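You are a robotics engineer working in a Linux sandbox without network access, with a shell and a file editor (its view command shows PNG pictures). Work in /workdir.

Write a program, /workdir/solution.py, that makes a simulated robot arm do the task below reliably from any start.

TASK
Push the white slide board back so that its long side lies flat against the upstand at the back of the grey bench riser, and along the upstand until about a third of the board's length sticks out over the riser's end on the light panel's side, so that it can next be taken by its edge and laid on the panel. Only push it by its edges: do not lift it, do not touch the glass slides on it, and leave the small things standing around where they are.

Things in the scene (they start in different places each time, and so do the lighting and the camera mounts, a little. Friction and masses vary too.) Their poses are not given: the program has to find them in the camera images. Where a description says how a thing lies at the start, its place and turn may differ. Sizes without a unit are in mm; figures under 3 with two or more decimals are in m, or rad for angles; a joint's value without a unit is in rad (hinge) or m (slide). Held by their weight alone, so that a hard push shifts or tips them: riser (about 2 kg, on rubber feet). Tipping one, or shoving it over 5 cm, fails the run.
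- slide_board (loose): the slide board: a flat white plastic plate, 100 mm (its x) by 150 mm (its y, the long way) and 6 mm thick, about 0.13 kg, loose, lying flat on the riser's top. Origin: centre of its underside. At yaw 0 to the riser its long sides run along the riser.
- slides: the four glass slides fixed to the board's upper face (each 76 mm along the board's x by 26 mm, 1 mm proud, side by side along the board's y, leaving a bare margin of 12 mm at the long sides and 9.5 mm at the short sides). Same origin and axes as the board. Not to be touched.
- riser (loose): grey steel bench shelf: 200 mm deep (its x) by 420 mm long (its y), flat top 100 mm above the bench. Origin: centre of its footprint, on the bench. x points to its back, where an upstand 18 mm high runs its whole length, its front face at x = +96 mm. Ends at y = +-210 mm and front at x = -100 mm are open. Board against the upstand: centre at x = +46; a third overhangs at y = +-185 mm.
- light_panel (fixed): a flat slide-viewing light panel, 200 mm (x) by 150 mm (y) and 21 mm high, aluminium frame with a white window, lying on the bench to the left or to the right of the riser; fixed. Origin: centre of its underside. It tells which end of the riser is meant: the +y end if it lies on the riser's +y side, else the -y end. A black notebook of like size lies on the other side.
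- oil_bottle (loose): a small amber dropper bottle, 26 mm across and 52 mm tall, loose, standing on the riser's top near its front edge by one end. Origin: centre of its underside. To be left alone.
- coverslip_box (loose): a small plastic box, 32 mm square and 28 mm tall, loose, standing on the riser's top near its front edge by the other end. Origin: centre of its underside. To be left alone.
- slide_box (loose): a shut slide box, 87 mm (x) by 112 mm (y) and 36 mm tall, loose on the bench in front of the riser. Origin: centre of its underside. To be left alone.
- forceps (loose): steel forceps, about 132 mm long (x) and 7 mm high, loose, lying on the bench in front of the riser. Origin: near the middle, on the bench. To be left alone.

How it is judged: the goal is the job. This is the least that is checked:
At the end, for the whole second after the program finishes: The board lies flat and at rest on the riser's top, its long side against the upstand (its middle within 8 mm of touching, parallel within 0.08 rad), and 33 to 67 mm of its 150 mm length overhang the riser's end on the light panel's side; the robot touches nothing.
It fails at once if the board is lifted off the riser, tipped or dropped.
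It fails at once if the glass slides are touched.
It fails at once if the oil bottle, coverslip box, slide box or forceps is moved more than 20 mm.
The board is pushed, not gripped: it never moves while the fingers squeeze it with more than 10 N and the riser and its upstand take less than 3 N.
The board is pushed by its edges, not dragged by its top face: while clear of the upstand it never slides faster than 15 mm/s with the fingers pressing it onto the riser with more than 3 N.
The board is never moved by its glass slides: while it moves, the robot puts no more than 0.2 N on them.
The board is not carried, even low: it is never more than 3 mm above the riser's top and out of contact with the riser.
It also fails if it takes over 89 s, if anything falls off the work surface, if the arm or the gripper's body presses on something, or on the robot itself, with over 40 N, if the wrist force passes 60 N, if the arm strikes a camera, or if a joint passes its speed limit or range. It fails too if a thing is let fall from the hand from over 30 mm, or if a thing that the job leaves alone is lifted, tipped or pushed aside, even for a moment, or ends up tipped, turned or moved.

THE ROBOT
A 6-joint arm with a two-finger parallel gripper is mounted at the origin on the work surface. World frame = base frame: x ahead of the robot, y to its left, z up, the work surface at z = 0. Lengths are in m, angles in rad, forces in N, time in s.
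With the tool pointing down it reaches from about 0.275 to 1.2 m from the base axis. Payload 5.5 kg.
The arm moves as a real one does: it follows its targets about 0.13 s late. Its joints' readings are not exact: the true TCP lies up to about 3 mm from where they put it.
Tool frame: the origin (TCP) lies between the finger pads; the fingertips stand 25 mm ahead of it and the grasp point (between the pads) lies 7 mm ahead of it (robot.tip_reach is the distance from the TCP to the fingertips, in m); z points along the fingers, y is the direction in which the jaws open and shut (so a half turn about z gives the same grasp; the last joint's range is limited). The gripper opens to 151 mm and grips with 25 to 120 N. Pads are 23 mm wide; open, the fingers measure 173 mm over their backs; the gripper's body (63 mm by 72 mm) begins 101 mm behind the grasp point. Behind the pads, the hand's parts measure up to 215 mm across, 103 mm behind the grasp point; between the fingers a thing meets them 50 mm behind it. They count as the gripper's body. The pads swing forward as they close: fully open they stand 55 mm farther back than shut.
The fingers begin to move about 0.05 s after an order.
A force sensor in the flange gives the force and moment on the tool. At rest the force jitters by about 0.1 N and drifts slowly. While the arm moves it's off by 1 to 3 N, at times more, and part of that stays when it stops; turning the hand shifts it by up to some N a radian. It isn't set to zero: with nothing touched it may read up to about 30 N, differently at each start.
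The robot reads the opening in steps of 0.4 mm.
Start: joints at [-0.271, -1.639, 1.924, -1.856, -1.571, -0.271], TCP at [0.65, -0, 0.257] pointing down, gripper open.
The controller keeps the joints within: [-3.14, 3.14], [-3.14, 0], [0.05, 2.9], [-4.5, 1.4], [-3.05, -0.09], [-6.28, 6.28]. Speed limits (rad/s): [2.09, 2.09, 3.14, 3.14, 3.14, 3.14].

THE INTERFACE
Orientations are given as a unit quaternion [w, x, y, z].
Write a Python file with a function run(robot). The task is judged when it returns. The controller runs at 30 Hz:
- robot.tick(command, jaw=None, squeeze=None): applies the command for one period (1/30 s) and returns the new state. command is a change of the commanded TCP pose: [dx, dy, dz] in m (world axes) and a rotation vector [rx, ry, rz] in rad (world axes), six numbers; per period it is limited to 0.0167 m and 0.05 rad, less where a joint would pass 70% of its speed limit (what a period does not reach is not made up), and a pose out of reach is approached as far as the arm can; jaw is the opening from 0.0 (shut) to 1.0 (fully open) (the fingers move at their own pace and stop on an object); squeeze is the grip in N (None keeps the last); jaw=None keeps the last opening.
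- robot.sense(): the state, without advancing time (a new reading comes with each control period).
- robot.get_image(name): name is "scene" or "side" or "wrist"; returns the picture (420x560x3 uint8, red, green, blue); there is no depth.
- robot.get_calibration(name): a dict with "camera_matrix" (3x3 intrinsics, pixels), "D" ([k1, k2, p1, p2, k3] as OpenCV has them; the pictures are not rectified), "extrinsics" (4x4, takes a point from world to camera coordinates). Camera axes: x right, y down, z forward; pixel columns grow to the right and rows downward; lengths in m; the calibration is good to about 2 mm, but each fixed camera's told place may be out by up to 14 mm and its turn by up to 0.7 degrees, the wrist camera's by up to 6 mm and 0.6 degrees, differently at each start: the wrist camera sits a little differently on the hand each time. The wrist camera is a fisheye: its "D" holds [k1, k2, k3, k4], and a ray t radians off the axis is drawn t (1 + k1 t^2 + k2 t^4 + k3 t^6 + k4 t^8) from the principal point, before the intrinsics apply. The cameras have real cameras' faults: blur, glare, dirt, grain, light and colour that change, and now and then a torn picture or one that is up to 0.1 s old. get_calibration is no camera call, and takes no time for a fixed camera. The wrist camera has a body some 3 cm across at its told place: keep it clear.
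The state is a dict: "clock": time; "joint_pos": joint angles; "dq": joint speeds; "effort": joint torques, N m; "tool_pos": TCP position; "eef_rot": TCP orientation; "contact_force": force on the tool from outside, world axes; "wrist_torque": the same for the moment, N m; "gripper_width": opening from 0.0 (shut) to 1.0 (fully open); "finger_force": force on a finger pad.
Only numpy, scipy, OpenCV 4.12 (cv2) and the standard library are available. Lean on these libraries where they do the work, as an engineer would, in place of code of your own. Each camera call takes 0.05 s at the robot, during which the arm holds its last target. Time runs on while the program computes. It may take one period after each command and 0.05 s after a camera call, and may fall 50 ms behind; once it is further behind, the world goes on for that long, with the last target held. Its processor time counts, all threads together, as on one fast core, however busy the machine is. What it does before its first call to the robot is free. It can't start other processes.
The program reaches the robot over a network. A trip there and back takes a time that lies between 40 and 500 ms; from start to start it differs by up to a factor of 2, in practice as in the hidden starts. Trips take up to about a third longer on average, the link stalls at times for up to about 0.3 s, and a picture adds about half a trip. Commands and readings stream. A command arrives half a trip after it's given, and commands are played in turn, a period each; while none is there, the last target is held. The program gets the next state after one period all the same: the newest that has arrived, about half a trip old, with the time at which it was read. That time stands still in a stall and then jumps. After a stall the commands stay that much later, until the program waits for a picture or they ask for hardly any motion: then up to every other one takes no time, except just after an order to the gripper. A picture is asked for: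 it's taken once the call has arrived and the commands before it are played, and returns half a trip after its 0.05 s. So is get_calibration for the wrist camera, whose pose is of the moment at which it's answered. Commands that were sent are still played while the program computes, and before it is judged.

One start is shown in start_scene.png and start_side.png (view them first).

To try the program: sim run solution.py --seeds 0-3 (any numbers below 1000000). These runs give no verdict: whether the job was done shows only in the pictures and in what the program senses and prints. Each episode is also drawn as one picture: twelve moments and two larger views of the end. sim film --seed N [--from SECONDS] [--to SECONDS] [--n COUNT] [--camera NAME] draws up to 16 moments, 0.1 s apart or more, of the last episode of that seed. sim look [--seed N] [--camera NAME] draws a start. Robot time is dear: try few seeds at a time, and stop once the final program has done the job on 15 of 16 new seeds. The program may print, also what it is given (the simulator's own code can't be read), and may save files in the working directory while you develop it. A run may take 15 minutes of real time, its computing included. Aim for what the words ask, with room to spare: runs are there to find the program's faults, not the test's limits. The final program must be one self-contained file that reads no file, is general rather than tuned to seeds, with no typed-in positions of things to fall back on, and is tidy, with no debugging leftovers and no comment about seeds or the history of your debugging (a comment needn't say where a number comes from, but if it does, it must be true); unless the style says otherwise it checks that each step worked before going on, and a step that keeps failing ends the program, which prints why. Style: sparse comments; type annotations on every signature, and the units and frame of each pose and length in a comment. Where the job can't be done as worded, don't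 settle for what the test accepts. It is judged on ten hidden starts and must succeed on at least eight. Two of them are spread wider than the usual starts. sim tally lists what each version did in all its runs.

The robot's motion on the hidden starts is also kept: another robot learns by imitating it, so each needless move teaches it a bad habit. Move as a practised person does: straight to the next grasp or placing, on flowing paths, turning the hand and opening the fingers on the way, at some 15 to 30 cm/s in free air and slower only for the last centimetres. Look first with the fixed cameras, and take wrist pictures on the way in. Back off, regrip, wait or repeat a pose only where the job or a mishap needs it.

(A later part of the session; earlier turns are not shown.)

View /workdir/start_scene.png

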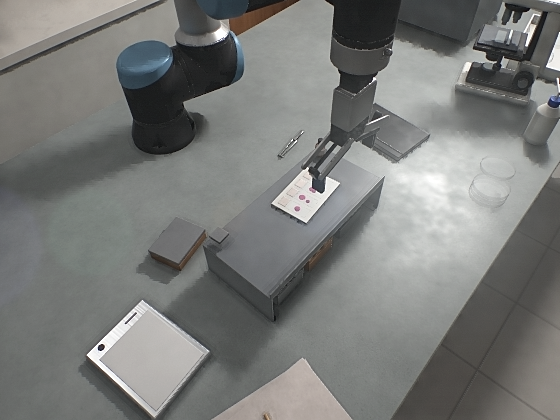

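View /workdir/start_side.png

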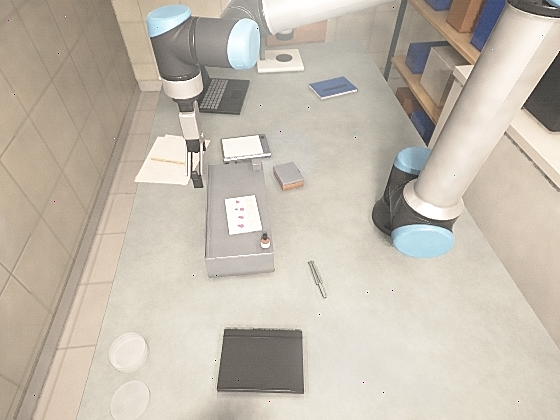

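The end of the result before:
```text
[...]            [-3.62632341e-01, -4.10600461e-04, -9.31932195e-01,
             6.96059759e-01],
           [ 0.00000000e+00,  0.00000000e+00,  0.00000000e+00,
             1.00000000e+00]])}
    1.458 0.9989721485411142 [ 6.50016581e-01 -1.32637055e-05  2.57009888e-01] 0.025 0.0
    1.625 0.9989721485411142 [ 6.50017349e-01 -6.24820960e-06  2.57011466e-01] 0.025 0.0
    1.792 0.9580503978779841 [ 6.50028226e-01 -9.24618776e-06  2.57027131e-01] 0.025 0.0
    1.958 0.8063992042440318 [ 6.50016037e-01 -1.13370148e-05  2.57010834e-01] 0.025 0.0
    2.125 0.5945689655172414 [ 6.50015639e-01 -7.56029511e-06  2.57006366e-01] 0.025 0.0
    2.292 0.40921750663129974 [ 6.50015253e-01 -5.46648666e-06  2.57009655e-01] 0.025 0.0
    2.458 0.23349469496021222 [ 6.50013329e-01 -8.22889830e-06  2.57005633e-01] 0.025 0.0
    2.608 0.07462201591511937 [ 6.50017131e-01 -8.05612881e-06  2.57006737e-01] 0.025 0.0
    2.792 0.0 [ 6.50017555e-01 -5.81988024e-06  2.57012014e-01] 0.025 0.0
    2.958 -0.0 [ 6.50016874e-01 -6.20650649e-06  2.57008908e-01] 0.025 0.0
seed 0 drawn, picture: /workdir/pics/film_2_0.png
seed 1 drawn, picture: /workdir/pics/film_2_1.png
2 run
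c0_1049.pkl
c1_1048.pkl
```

```bash
cd /workdir; cat > cap.py <<'E'
import numpy as np, pickle, os, time
def run(robot):
    d={}
    d['s0']=robot.sense()
    for n in ('scene','side','wrist'):
        d[n]=robot.get_image(n); d[n+'_cal']=robot.get_calibration(n)
    f='data/d%06d.pkl'%int(abs(d['scene_cal']['extrinsics'][0,3])*1e6)
    print(f, robot.sense()['clock'])
    pickle.dump(d,open(f,'wb'))
E
sim run cap.py --seeds 2-17 | grep -E "seed.*ran|data/" | paste - - | tee cap.log; ls data
```

```text
seed 2: ran (3.02 s)	    data/d336874.pkl 1.575
seed 3: ran (2.69 s)	    data/d312223.pkl 1.2833
seed 4: ran (2.68 s)	    data/d273482.pkl 1.275
seed 5: ran (2.9 s)	    data/d309332.pkl 1.4667
seed 6: ran (3.58 s)	    data/d291929.pkl 2.0833
seed 7: ran (2.73 s)	    data/d328972.pkl 1.3167
seed 8: ran (2.87 s)	    data/d286484.pkl 1.4417
seed 9: ran (3.08 s)	    data/d329831.pkl 1.625
seed 10: ran (2.93 s)	    data/d326059.pkl 1.4917
seed 11: ran (2.99 s)	    data/d325704.pkl 1.5583
seed 12: ran (3.53 s)	    data/d328535.pkl 2.0417
seed 13: ran (3.27 s)	    data/d321279.pkl 1.8083
seed 14: ran (3.56 s)	    data/d322311.pkl 2.0667
seed 15: ran (2.69 s)	    data/d330034.pkl 1.2833
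seed 16: ran (3.69 s)	    data/d343968.pkl 2.1917
seed 17: ran (3.6 s)	    data/d317023.pkl 2.1083
c0_1049.pkl
c1_1048.pkl
d273482.pkl
d286484.pkl
d291929.pkl
d309332.pkl
d312223.pkl
d317023.pkl
d321279.pkl
d322311.pkl
d325704.pkl
d326059.pkl
d328535.pkl
d328972.pkl
d329831.pkl
d330034.pkl
d336874.pkl
d343968.pkl
```

```bash
cd /workdir; mv data/c0_* data/s0.pkl; mv data/c1_* data/s1.pkl; awk '{gsub(":","",$2); print "mv "$6" data/s"$2".pkl"}' cap.log | sh; cat > mont.py <<'E'
import pickle,cv2,numpy as np
for n in ('scene','side','wrist'):
  for part in (0,1):
    ims=[]
    for s in range(part*9,part*9+9):
        d=pickle.load(open(f'data/s{s}.pkl','rb')); im=d[n][...,::-1].copy()
        cv2.putText(im,str(s),(5,25),0,0.8,(0,0,255),2); ims.append(im)
    cv2.imwrite(f'pics/m_{n}{part}.png',np.vstack([np.hstack(ims[i:i+3]) for i in (0,3,6)]))
E
python3 mont.py
```

View /workdir/pics/m_wrist0.png

View /workdir/pics/m_wrist1.png

View /workdir/pics/m_scene0.png

View /workdir/pics/m_side0.png

View /workdir/pics/m_side1.png

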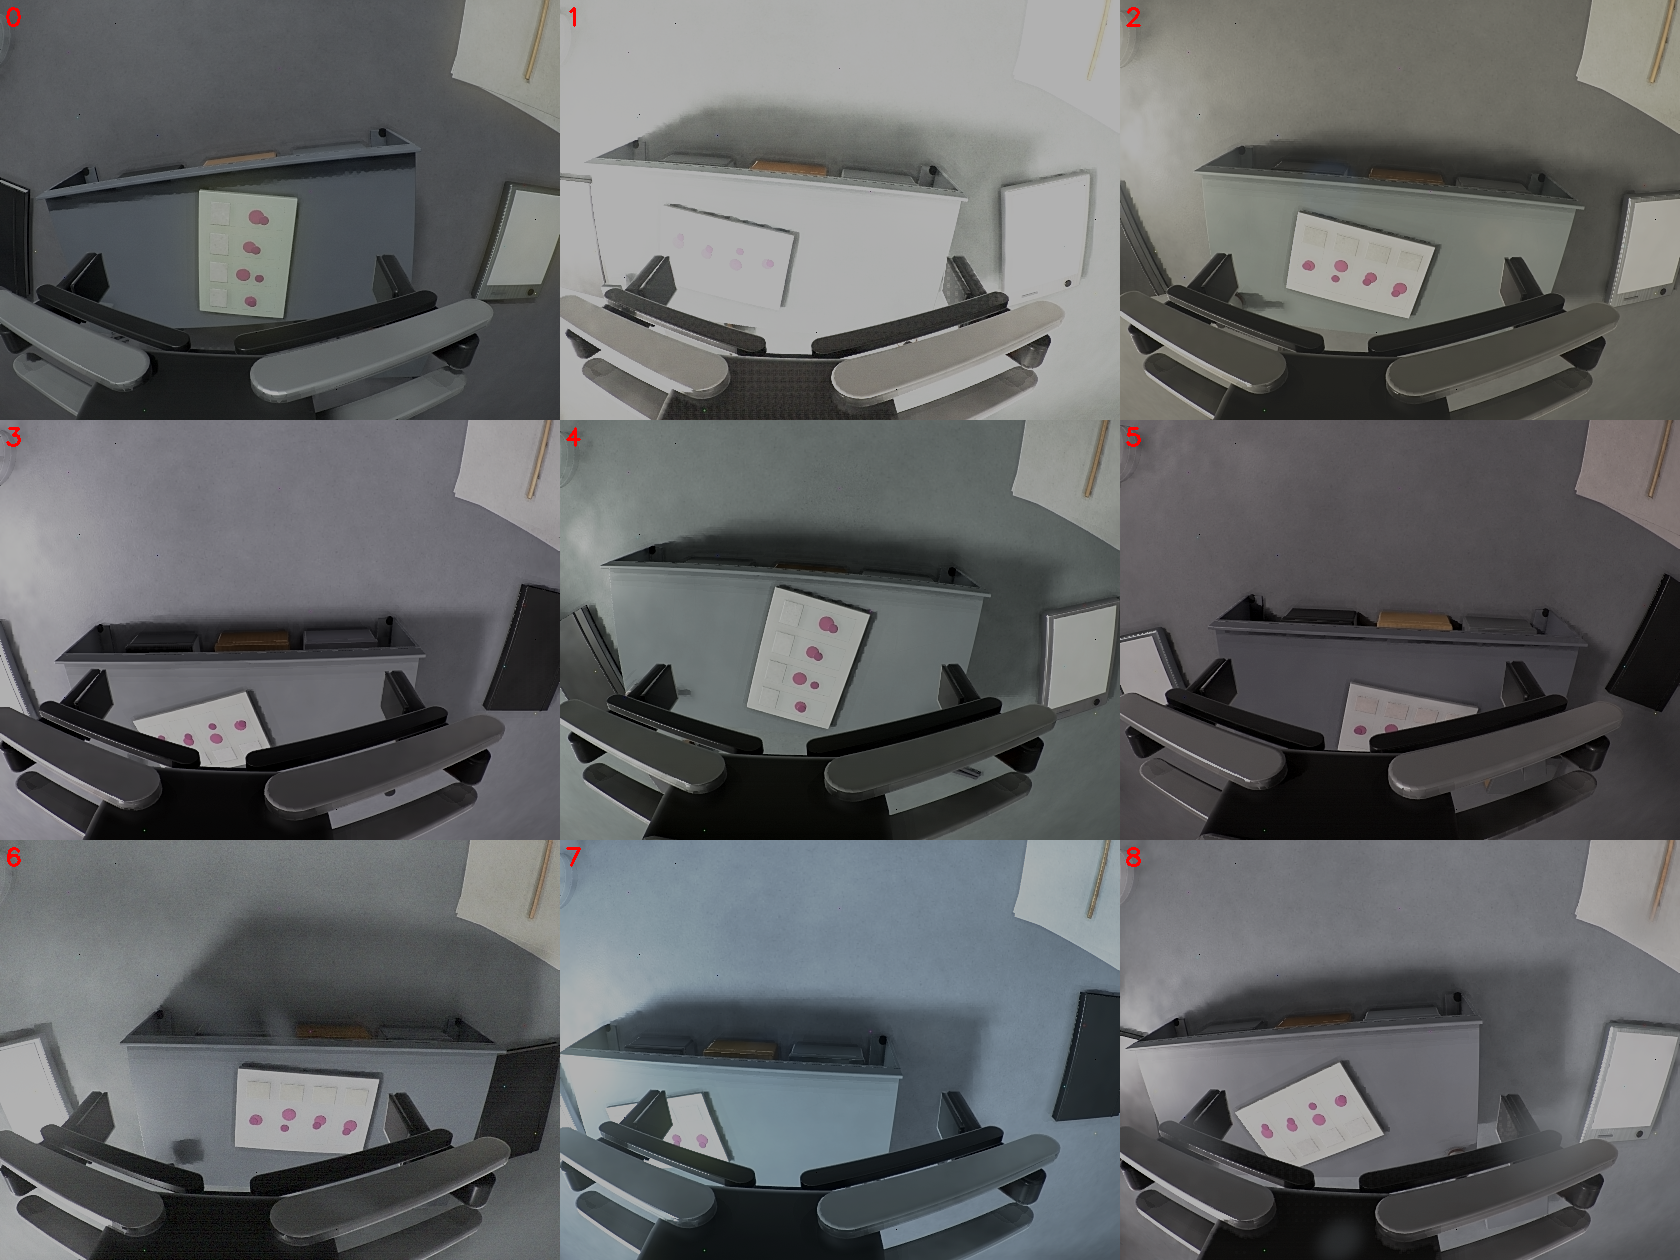

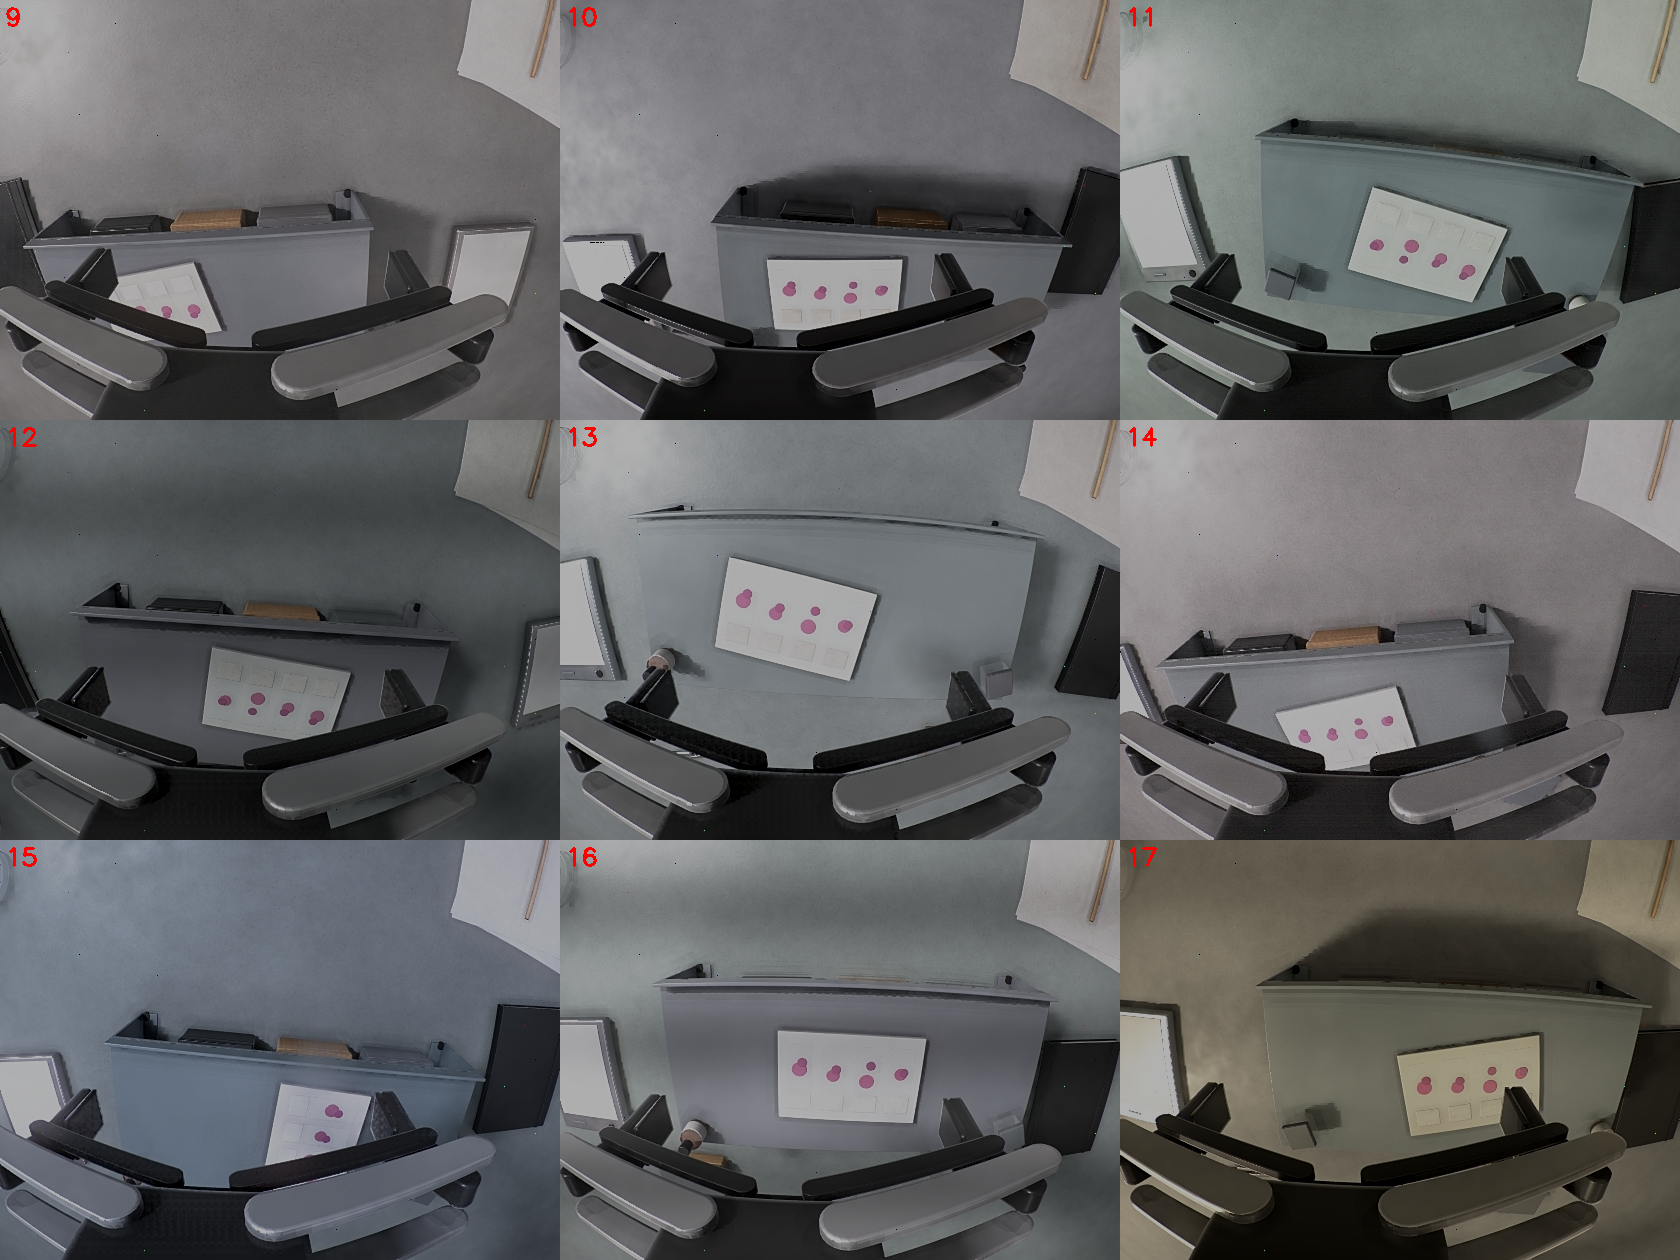

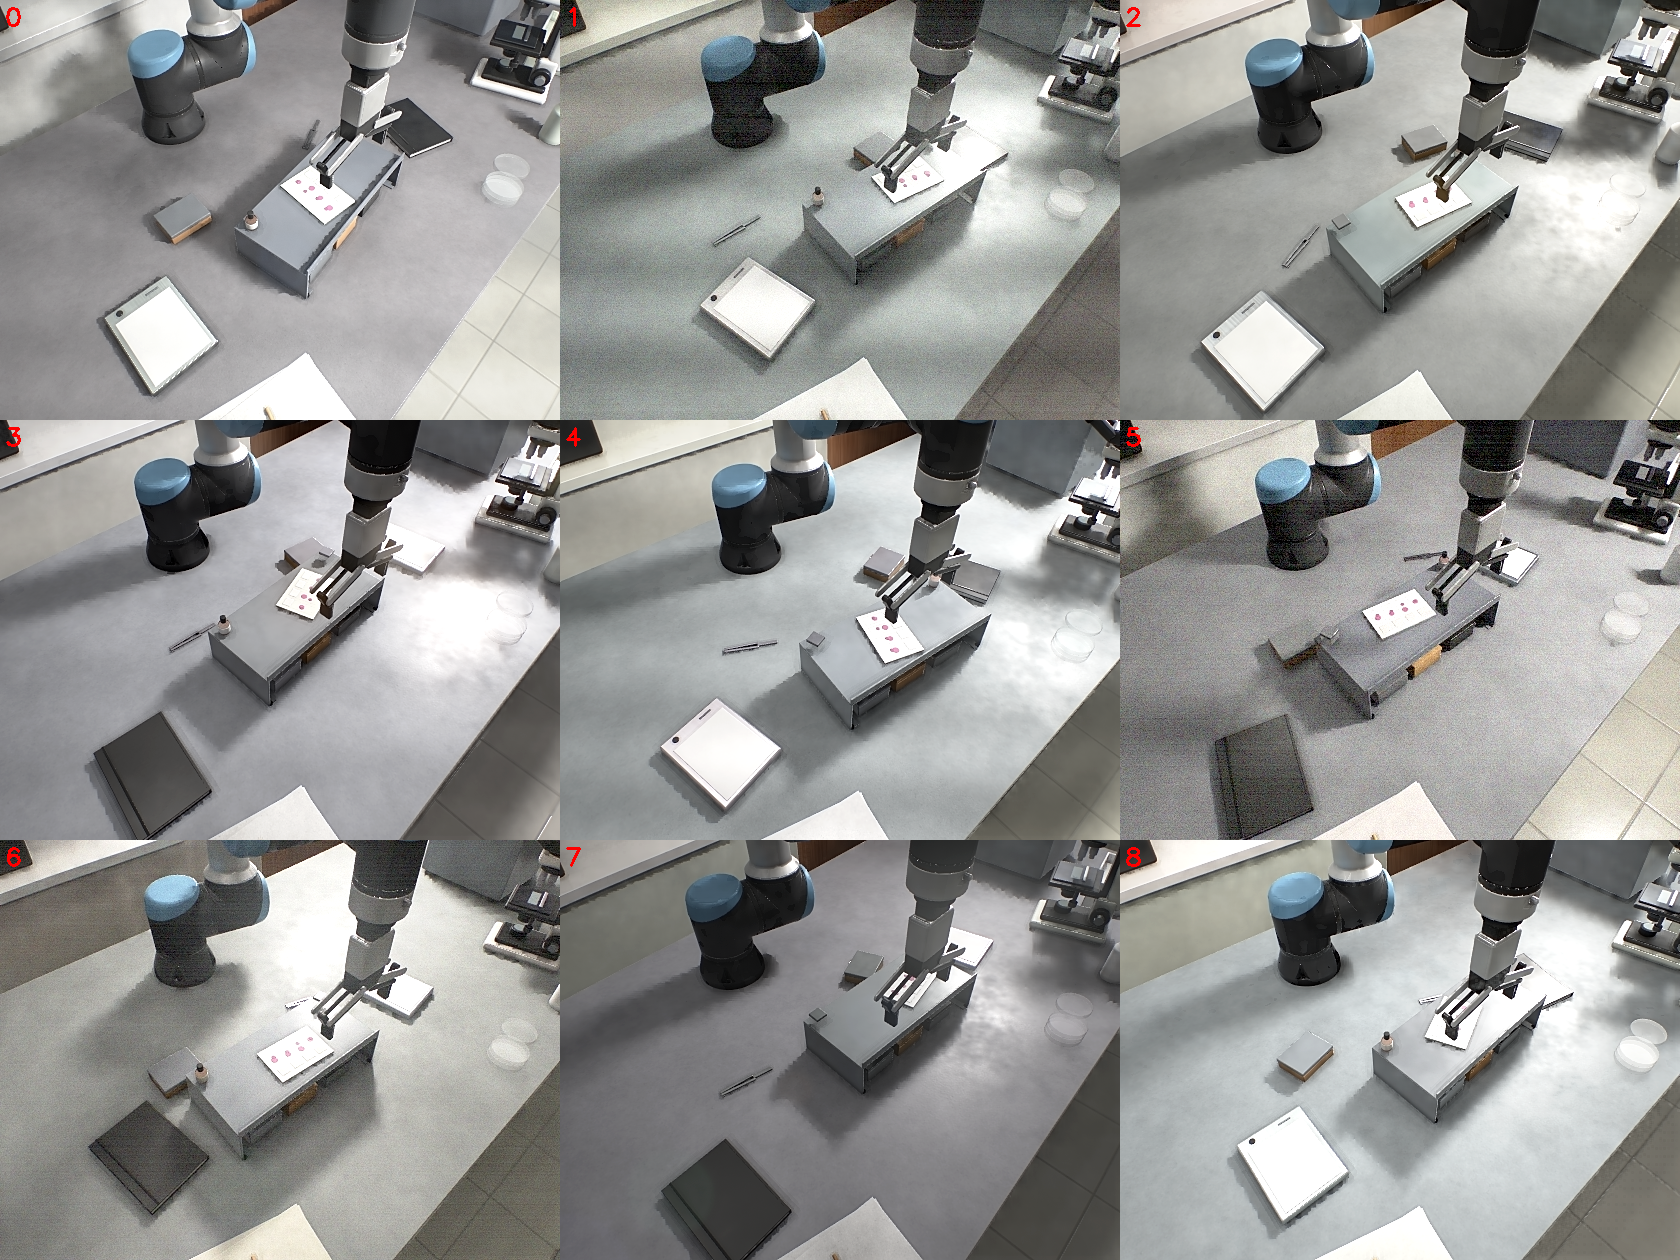

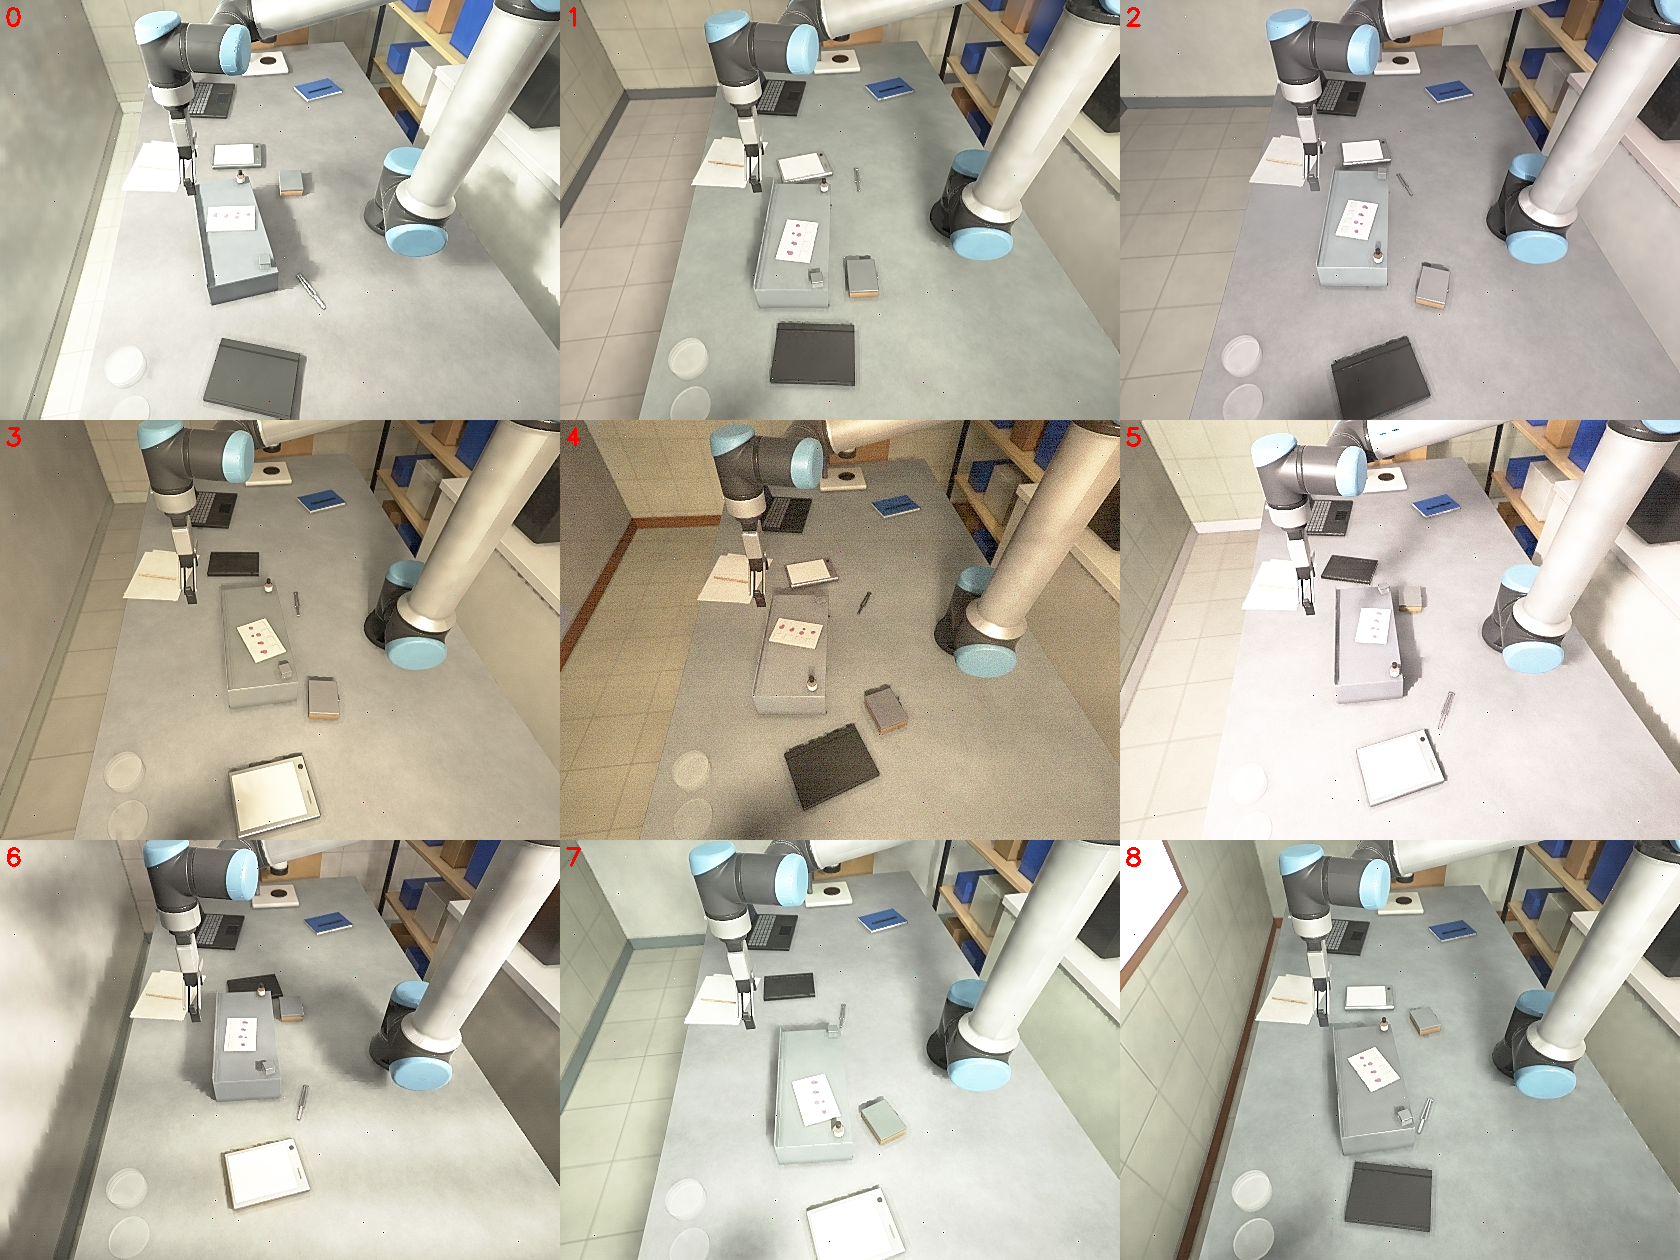

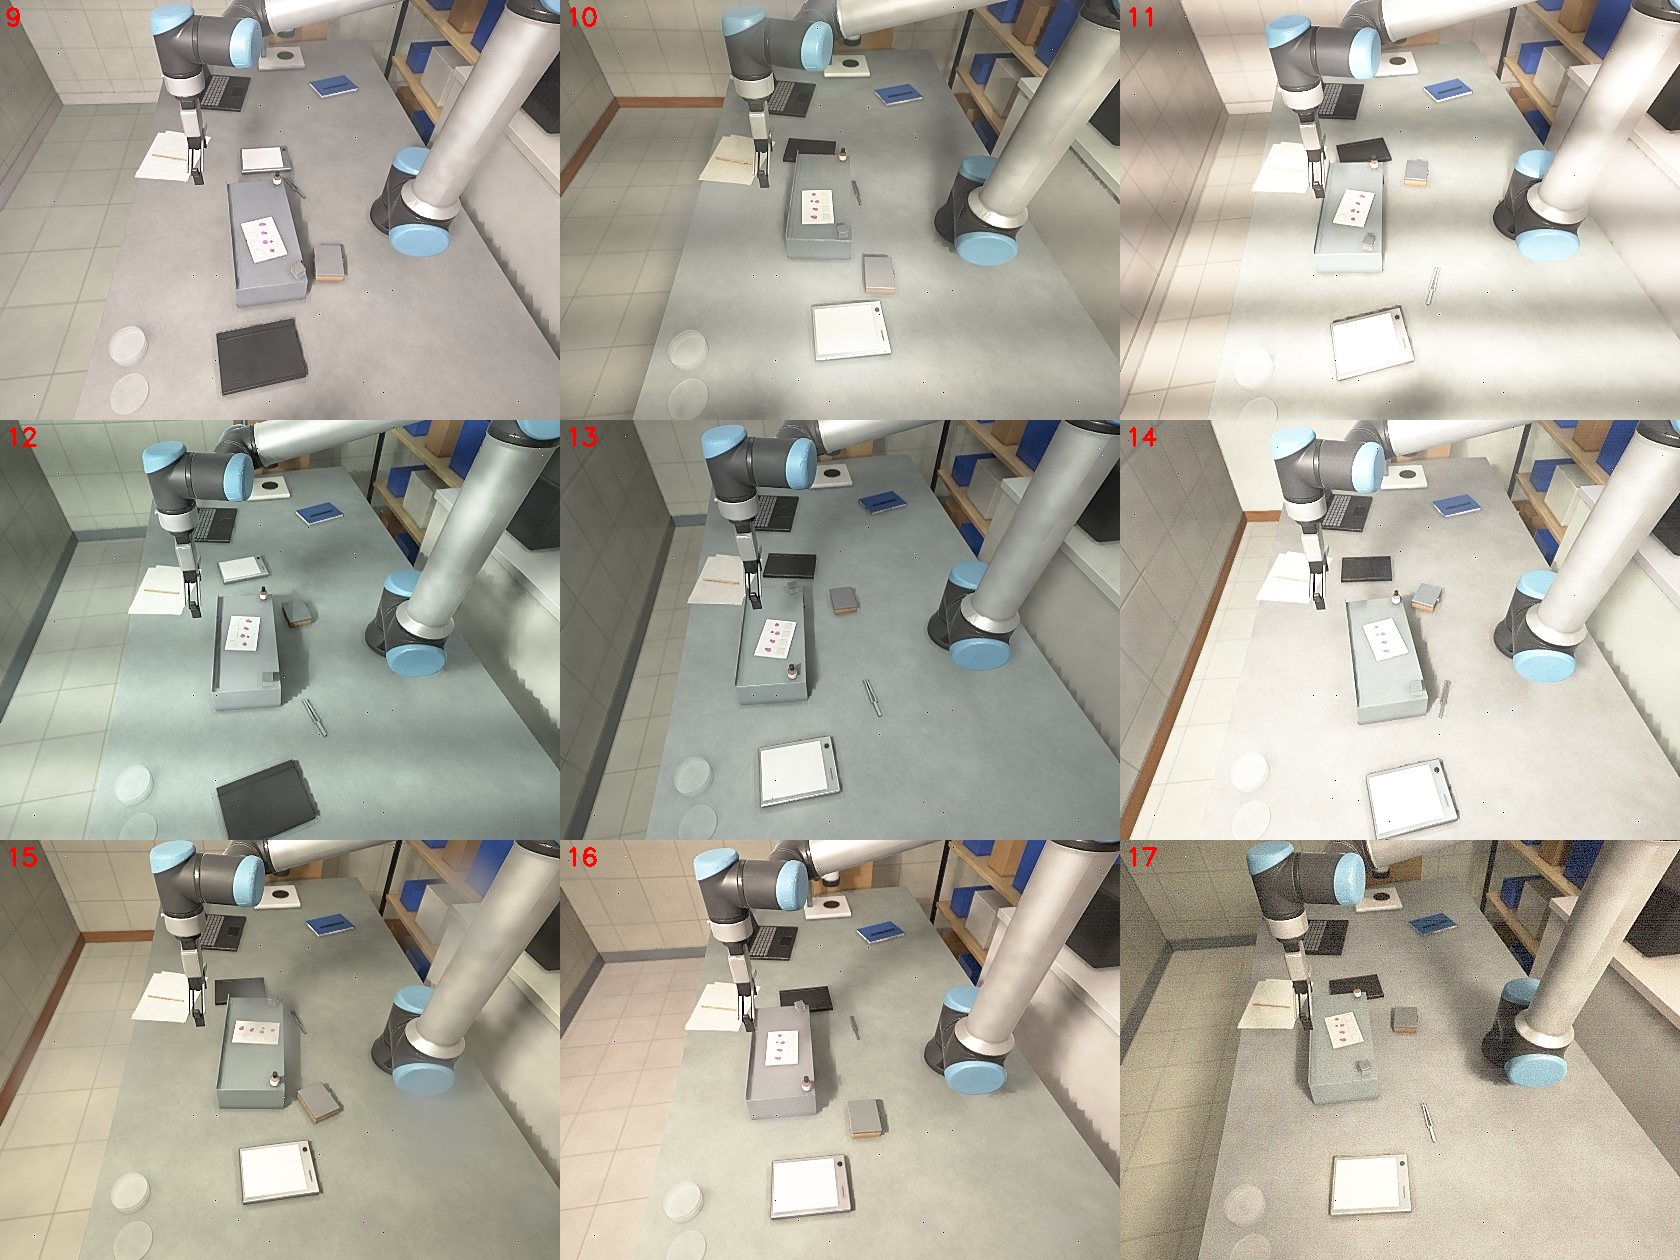

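```bash
cd /workdir; cat > t1.py <<'E'
import pickle,cv2,numpy as np
from scipy.spatial.transform import Rotation as Rot
np.set_printoptions(precision=4,suppress=True)
def proj(cal,P):
    E=cal['extrinsics'];r=cv2.Rodrigues(E[:3,:3])[0]
    P=np.array(P,float).reshape(-1,1,3)
    if len(cal['D'])==4: return cv2.fisheye.projectPoints(P,r,E[:3,3].copy(),cal['camera_matrix'],cal['D'])[0][:,0]
    return cv2.projectPoints(P,r,E[:3,3],cal['camera_matrix'],cal['D'])[0][:,0]
out=[]
for s in (0,1):
    d=pickle.load(open(f'data/s{s}.pkl','rb'))
    print(np.linalg.inv(d['wrist_cal']['extrinsics']))
    row=[]
    for n,w,z in (('wrist',.0755,.257+.03),('wrist2',0,.232)):
        im=cv2.resize(d[n][...,::-1],None,fx=1.6,fy=1.6,interpolation=cv2.INTER_CUBIC)
        if s==0: im=cv2.convertScaleAbs(im,alpha=1.8)
        P=[[.65+a,b*(w+c),z] for a in(-.0115,.0115) for b in (-1,1) for c in (0,.011)]
        for p in proj(d[n+'_cal'],P): cv2.circle(im,tuple(np.round((p+.5)*1.6-.5).astype(int)),1,(0,0,255),-1)
        row.append(im)
    out.append(np.hstack(row))
cv2.imwrite('pics/t.png',np.vstack(out))
E
python3 t1.py
```

View /workdir/pics/t.png

```text
[[-0.0002 -0.9319 -0.3626  0.7498]
 [-1.      0.0003 -0.0004 -0.0201]
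 [ 0.0005  0.3626 -0.9319  0.4552]
 [ 0.      0.      0.      1.    ]]
[[-0.0002 -0.9319 -0.3626  0.7498]
 [-1.      0.0003 -0.0004 -0.0201]
 [ 0.0005  0.3626 -0.9319  0.4552]
 [ 0.      0.      0.      1.    ]]
```

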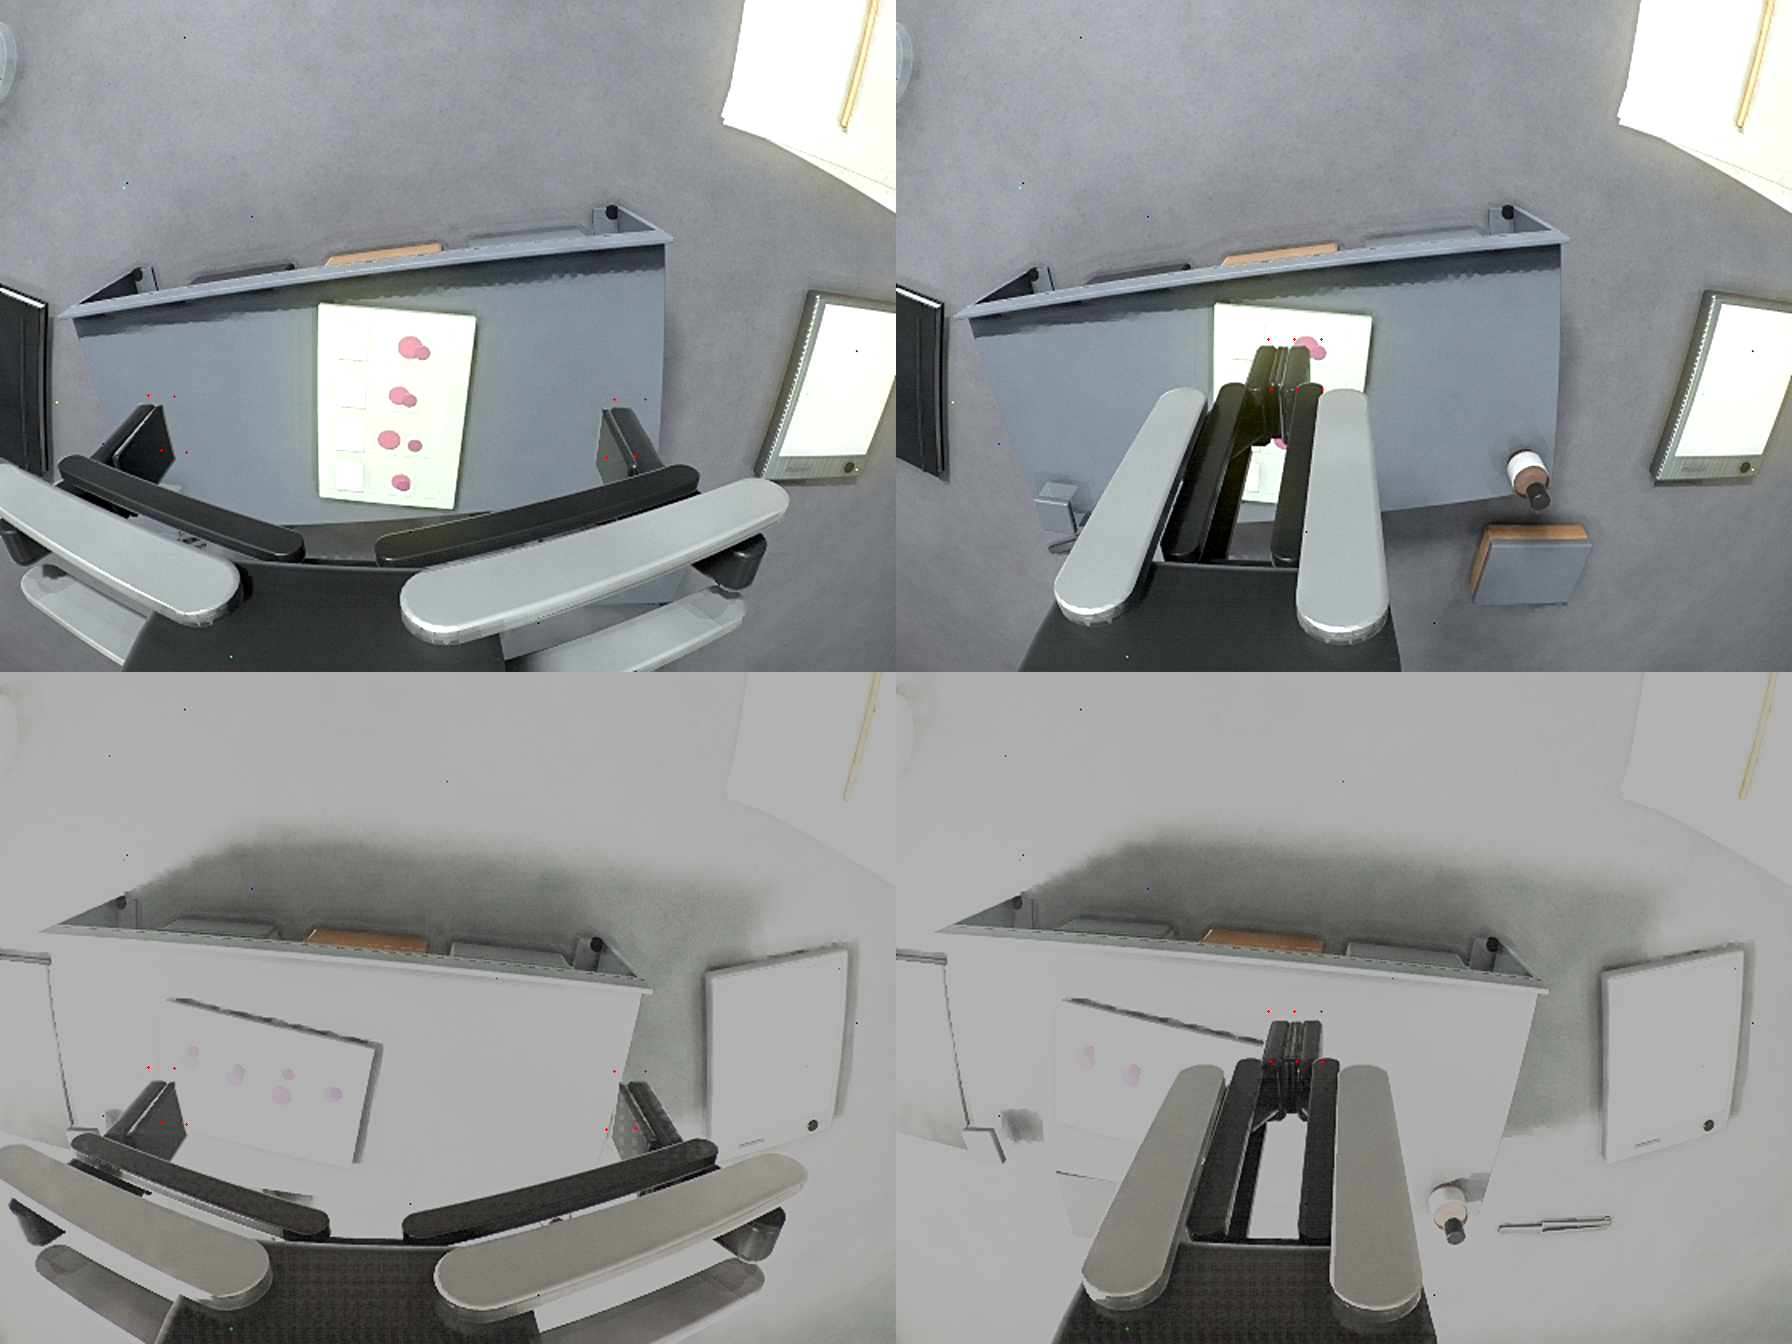

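```bash
cd /workdir; cat > exp1.py <<'E'
import numpy as np, pickle
def run(robot):
    s=robot.sense(); cmd=s['tool_pos'].copy(); log=[]; pics=[]
    def tick(d,jaw=None):
        nonlocal cmd
        s=robot.tick([*d,0,0,0],jaw=jaw); cmd=cmd+d
        log.append([s['clock'],*cmd,*s['tool_pos'],*s['contact_force'],s['gripper_width']]); return s
    def move(p,T,jaw=None):
        n=int(T*30);p0=cmd.copy()
        for i in range(1,n+1):
            u=i/n;u=u*u*(3-2*u); tick(p0+(np.array(p)-p0)*u-cmd,jaw)
    move([.72,0,.257],.7,0.)
    move([.72,0,.06],1.5)
    for w in (0,.04,.06,.08,.11,.13):
        drop=.0793-np.sqrt(.0793**2-(w/2)**2)
        move([.72,0,cmd[2]],.8,w/.151)
        move([.72,0,.025-drop+.008],.8)
        for i in range(12): s=tick(np.zeros(3))
        f0=s['contact_force'].copy()
        for i in range(130):
            s=tick(np.array([0,0,-.005/30]))
            if s['contact_force'][2]-f0[2]>2: break
        zc=s['tool_pos'][2]
        for i in range(15): s=tick(np.zeros(3))
        print('w',w,round(s['gripper_width']*.151,4),'z first',round(zc,5),'z',round(s['tool_pos'][2],5),'cmd',round(cmd[2],5),'F',s['contact_force']-f0,'guess',.025-drop)
        pics.append((s,robot.get_image('wrist')))
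        move([.72,0,cmd[2]+.012],.4)
    pickle.dump((np.array(log),pics),open('exp1.pkl','wb'))
E
sim run exp1.py --seeds 3
cat > p1.py <<'E'
import pickle,numpy as np
L,p=pickle.load(open('exp1.pkl','rb'))
np.set_printoptions(precision=2,suppress=True,linewidth=150)
f0=L[0,7:10]
for r in L[20:200:2]: print(round(r[0],2),r[1:4]*1e3,r[4:7]*1e3,r[7:10]-f0)
E
python3 p1.py; python3 -c "import matplotlib; print(matplotlib.__version__)"
```

```text
seed 3: ran (32.67 s)
  peaks (forces smoothed over 0.04 s; joint_speed as a share of its limit): {'wrist_N': 56.55, 'joint_speed': 0.12}
  printed:
    w 0 0.0 z first 0.02731 z 0.02705 cmd 0.02533 F [-27.10221642   3.49164364  48.6261189 ] guess 0.025
    w 0.04 0.04 z first 0.02467 z 0.02439 cmd 0.02277 F [-26.91685092   3.19271476  47.07232693] guess 0.02243649718354363
    w 0.06 0.06 z first 0.02133 z 0.02102 cmd 0.01944 F [-25.65878536   3.25867217  45.92185283] guess 0.019106334876494137
    w 0.08 0.08 z first 0.01638 z 0.01607 cmd 0.01451 F [-26.73141828   4.54246572  46.19591314] guess 0.01417254924420442
    w 0.11 0.1101 z first 0.00505 z 0.00471 cmd 0.00316 F [-26.73496114   5.14308689  46.77268643] guess 0.0028269638612100564
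    w 0.13 0.1301 z first -0.00653 z -0.00691 cmd -0.00837 F [-25.19456771   5.12640225  45.4601118 ] guess -0.008874346454894023
seed 3 drawn, picture: /workdir/pics/film_19_3.png
1 run
0.58 [720.   0. 257.] [682.83  -0.03 257.15] [-0.99  0.18 -0.67]
0.65 [720.     0.   255.87] [692.3   -0.05 257.14] [-0.1  -0.26 -0.78]
0.72 [720.     0.   252.61] [702.28  -0.06 257.1 ] [ 0.6   0.06 -1.34]
0.78 [720.     0.   247.43] [708.92  -0.07 257.05] [ 0.11  0.23 -1.36]
0.86 [720.     0.   240.54] [715.12  -0.07 257.04] [ 0.74  0.04 -1.31]
0.92 [720.     0.   232.14] [718.05  -0.06 256.83] [ 0.42 -0.46 -0.97]
0.99 [720.     0.   222.44] [719.36  -0.06 255.94] [ 0.54 -0.48 -0.51]
1.05 [720.     0.   211.66] [719.85  -0.06 253.93] [ 0.11 -0.09 -0.54]
1.12 [720.   0. 200.] [720.09  -0.05 249.95] [ 0.97 -0.05 -0.44]
1.19 [720.     0.   187.66] [720.19  -0.06 243.38] [-0.6  -0.67  0.09]
1.25 [720.     0.   174.85] [720.15  -0.04 236.75] [-0.58 -0.21  0.28]
1.32 [720.     0.   161.78] [720.22  -0.06 228.02] [-0.23 -0.19  0.29]
1.38 [720.     0.   148.66] [720.25  -0.06 218.03] [-0.04 -0.72  0.57]
1.46 [720.    0.  135.7] [720.26  -0.06 205.57] [ 0.35 -0.76 -0.12]
1.52 [720.    0.  123.1] [720.25  -0.06 195.16] [-0.48 -1.14 -0.73]
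1.58 [720.     0.   111.07] [720.25  -0.05 182.72] [-1.07 -0.21  0.39]
1.65 [720.     0.    99.82] [720.24  -0.06 169.9 ] [-0.79 -0.07 -0.22]
1.72 [720.     0.    89.56] [720.22  -0.06 156.89] [ 0.37 -0.51  0.66]
1.78 [720.     0.    80.49] [720.2   -0.05 145.52] [-0.03 -0.88 -0.35]
1.84 [720.     0.    72.82] [720.17  -0.05 132.74] [ 0.22 -1.63 -0.63]
1.92 [720.     0.    66.76] [720.12  -0.03 117.36] [ 0.06 -0.72 -1.05]
1.98 [720.     0.    62.51] [720.08  -0.02 107.2 ] [ 0.43 -0.33 -1.06]
2.06 [720.     0.    60.29] [720.02  -0.01  95.12] [-0.37  0.3  -0.93]
2.12 [720.   0.  60.] [719.99  -0.01  85.55] [-0.28 -0.52 -0.9 ]
2.18 [720.   0.  60.] [719.97  -0.    78.23] [-0.26 -0.32 -1.38]
2.25 [720.   0.  60.] [719.87   0.02  71.2 ] [-0.13 -0.08 -1.11]
2.33 [720.   0.  60.] [719.8    0.04  65.36] [ 0.01 -0.41 -1.36]
2.38 [720.   0.  60.] [719.76   0.04  62.47] [-0.34 -0.18 -1.07]
2.46 [720.   0.  60.] [719.79   0.03  60.73] [-0.03 -0.66 -1.19]
2.52 [720.   0.  60.] [719.88   0.02  60.22] [-0.07 -0.47 -0.99]
2.58 [720.   0.  60.] [719.94   0.    60.07] [-0.14 -0.61 -1.04]
2.65 [720.   0.  60.] [719.97   0.    60.02] [ 0.03 -0.29 -0.88]
2.72 [720.   0.  60.] [719.98   0.01  60.01] [-0.33 -0.21 -0.69]
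2.78 [720.   0.  60.] [719.99   0.    60.  ] [-0.3  -0.34 -0.83]
2.85 [720.   0.  60.] [720.    -0.01  60.  ] [-0.09 -0.43 -0.79]
2.92 [720.     0.    59.86] [720.    -0.01  60.  ] [-0.1  -0.25 -1.03]
2.99 [720.     0.    58.84] [720.    -0.01  60.  ] [-0.04 -0.36 -0.59]
3.05 [720.     0.    56.97] [720.  -0.  60.] [-0.18 -0.32 -0.71]
3.12 [720.     0.    54.45] [720.     0.    60.01] [-0.21 -0.3  -0.66]
3.19 [720.     0.    51.46] [720.    -0.    59.99] [-0.08 -0.29 -0.81]
3.25 [720.     0.    48.18] [720.02  -0.01  59.86] [-0.   -0.4  -0.67]
3.32 [720.     0.    44.82] [720.08  -0.02  59.09] [-0.43 -0.58 -0.47]
3.39 [720.     0.    41.54] [720.1   -0.03  57.63] [-0.64 -0.71 -0.45]
3.46 [720.     0.    38.55] [720.1   -0.02  55.49] [-0.45 -0.48 -0.35]
3.52 [720.     0.    36.03] [720.08  -0.02  53.16] [-0.05 -0.4  -0.26]
3.59 [720.     0.    34.16] [720.06  -0.02  49.74] [-0.17 -0.2  -0.34]
3.66 [720.     0.    33.14] [720.04  -0.01  46.48] [-0.54 -0.56 -0.49]
3.72 [720.   0.  33.] [720.01  -0.01  43.24] [-0.11  0.43 -0.35]
3.79 [720.   0.  33.] [719.98  -0.    40.17] [ 0.2  -0.13 -0.6 ]
3.86 [720.   0.  33.] [719.95   0.    37.48] [-0.91  0.19 -1.08]
3.92 [720.   0.  33.] [719.92   0.01  35.36] [ 0.36  0.23 -0.51]
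3.99 [720.   0.  33.] [719.9    0.01  33.97] [ 0.28 -0.06 -1.1 ]
4.05 [720.   0.  33.] [719.9    0.02  33.38] [-0.37 -0.08 -0.54]
4.12 [720.     0.    32.83] [719.94   0.01  33.11] [-0.32 -0.16 -0.28]
4.19 [720.    0.   32.5] [719.97  -0.    33.03] [-0.28  0.14 -0.35]
4.26 [720.     0.    32.17] [719.98  -0.    33.01] [-0.21  0.   -0.23]
4.32 [720.     0.    31.83] [720.  -0.  33.] [-0.15 -0.28 -0.22]
4.39 [720.    0.   31.5] [720.    -0.01  32.99] [-0.34 -0.27  0.08]
4.46 [720.     0.    31.17] [720.02  -0.01  32.88] [-0.87 -0.14 -0.11]
4.53 [720.     0.    30.83] [720.01  -0.    32.63] [-0.44 -0.46  0.45]
4.58 [720.    0.   30.5] [720.01  -0.    32.41] [-0.49  0.11 -0.14]
4.66 [720.     0.    30.17] [720.  -0.  32.] [-0.52  0.12 -0.03]
4.72 [720.     0.    29.83] [719.99  -0.    31.7 ] [-0.7   0.16 -0.12]
4.78 [720.    0.   29.5] [720.    -0.    31.38] [-0.38 -0.23 -0.19]
4.85 [720.     0.    29.17] [720.    -0.    31.04] [-0.74  0.45 -0.2 ]
4.92 [720.     0.    28.83] [720.     0.    30.71] [-0.79  0.09 -0.35]
4.98 [720.    0.   28.5] [720.    -0.    30.38] [-0.95  0.27 -0.74]
5.04 [720.     0.    28.17] [720.    -0.01  30.08] [-0.36  0.03 -0.55]
5.12 [720.     0.    27.83] [720.    -0.    29.67] [ 0.17  0.06 -0.42]
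5.19 [720.    0.   27.5] [720.    -0.01  29.34] [ 0.09  0.1  -0.48]
5.26 [720.     0.    27.17] [720.    -0.    29.01] [-0.03  0.03 -0.67]
5.32 [720.     0.    26.83] [720.    -0.    28.71] [-0.15 -0.14 -0.26]
5.39 [720.    0.   26.5] [720.    -0.    28.34] [-0.18 -0.09 -0.62]
5.45 [720.     0.    26.17] [719.99  -0.    28.04] [ 0.28 -0.06 -0.34]
5.52 [720.     0.    25.83] [719.99  -0.    27.71] [ 0.12  0.36 -0.61]
5.58 [720.    0.   25.5] [720.    -0.    27.43] [ 0.18 -0.11 -0.53]
5.65 [720.     0.    25.33] [720.03  -0.03  27.27] [-6.79  1.07 13.14]
5.72 [720.     0.    25.33] [720.06  -0.04  27.22] [-11.68   1.58  21.66]
5.79 [720.     0.    25.33] [720.08  -0.06  27.15] [-16.84   2.45  30.66]
5.86 [720.     0.    25.33] [720.11  -0.07  27.1 ] [-21.13   2.85  38.55]
5.92 [720.     0.    25.33] [720.13  -0.08  27.06] [-24.92   3.38  45.01]
5.99 [720.     0.    25.33] [720.15  -0.08  27.05] [-26.94   3.87  47.86]
6.05 [720.     0.    25.33] [720.15  -0.09  27.05] [-27.07   3.69  48.48]
6.12 [720.     0.    25.33] [720.15  -0.09  27.05] [-27.4    3.67  48.52]
6.6 [720.     0.    26.22] [720.15  -0.08  27.04] [-27.38   3.93  48.67]
6.68 [720.     0.    28.44] [720.15  -0.08  27.04] [-27.32   3.61  48.58]
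6.73 [720.     0.    31.33] [720.15  -0.08  27.04] [-26.99   3.9   48.53]
6.81 [720.     0.    34.22] [720.15  -0.09  27.05] [-27.08   4.18  48.6 ]
6.87 [720.     0.    36.44] [720.13  -0.07  27.11] [-22.32   3.27  38.84]
6.94 [720.     0.    37.33] [720.     0.01  27.42] [-1.18  0.08 -0.26]
Traceback (most recent call last):
  File "<string>", line 1, in <module>
    import matplotlib; print(matplotlib.__version__)
    ^^^^^^^^^^^^^^^^^
ModuleNotFoundError: No module named 'matplotlib'
```

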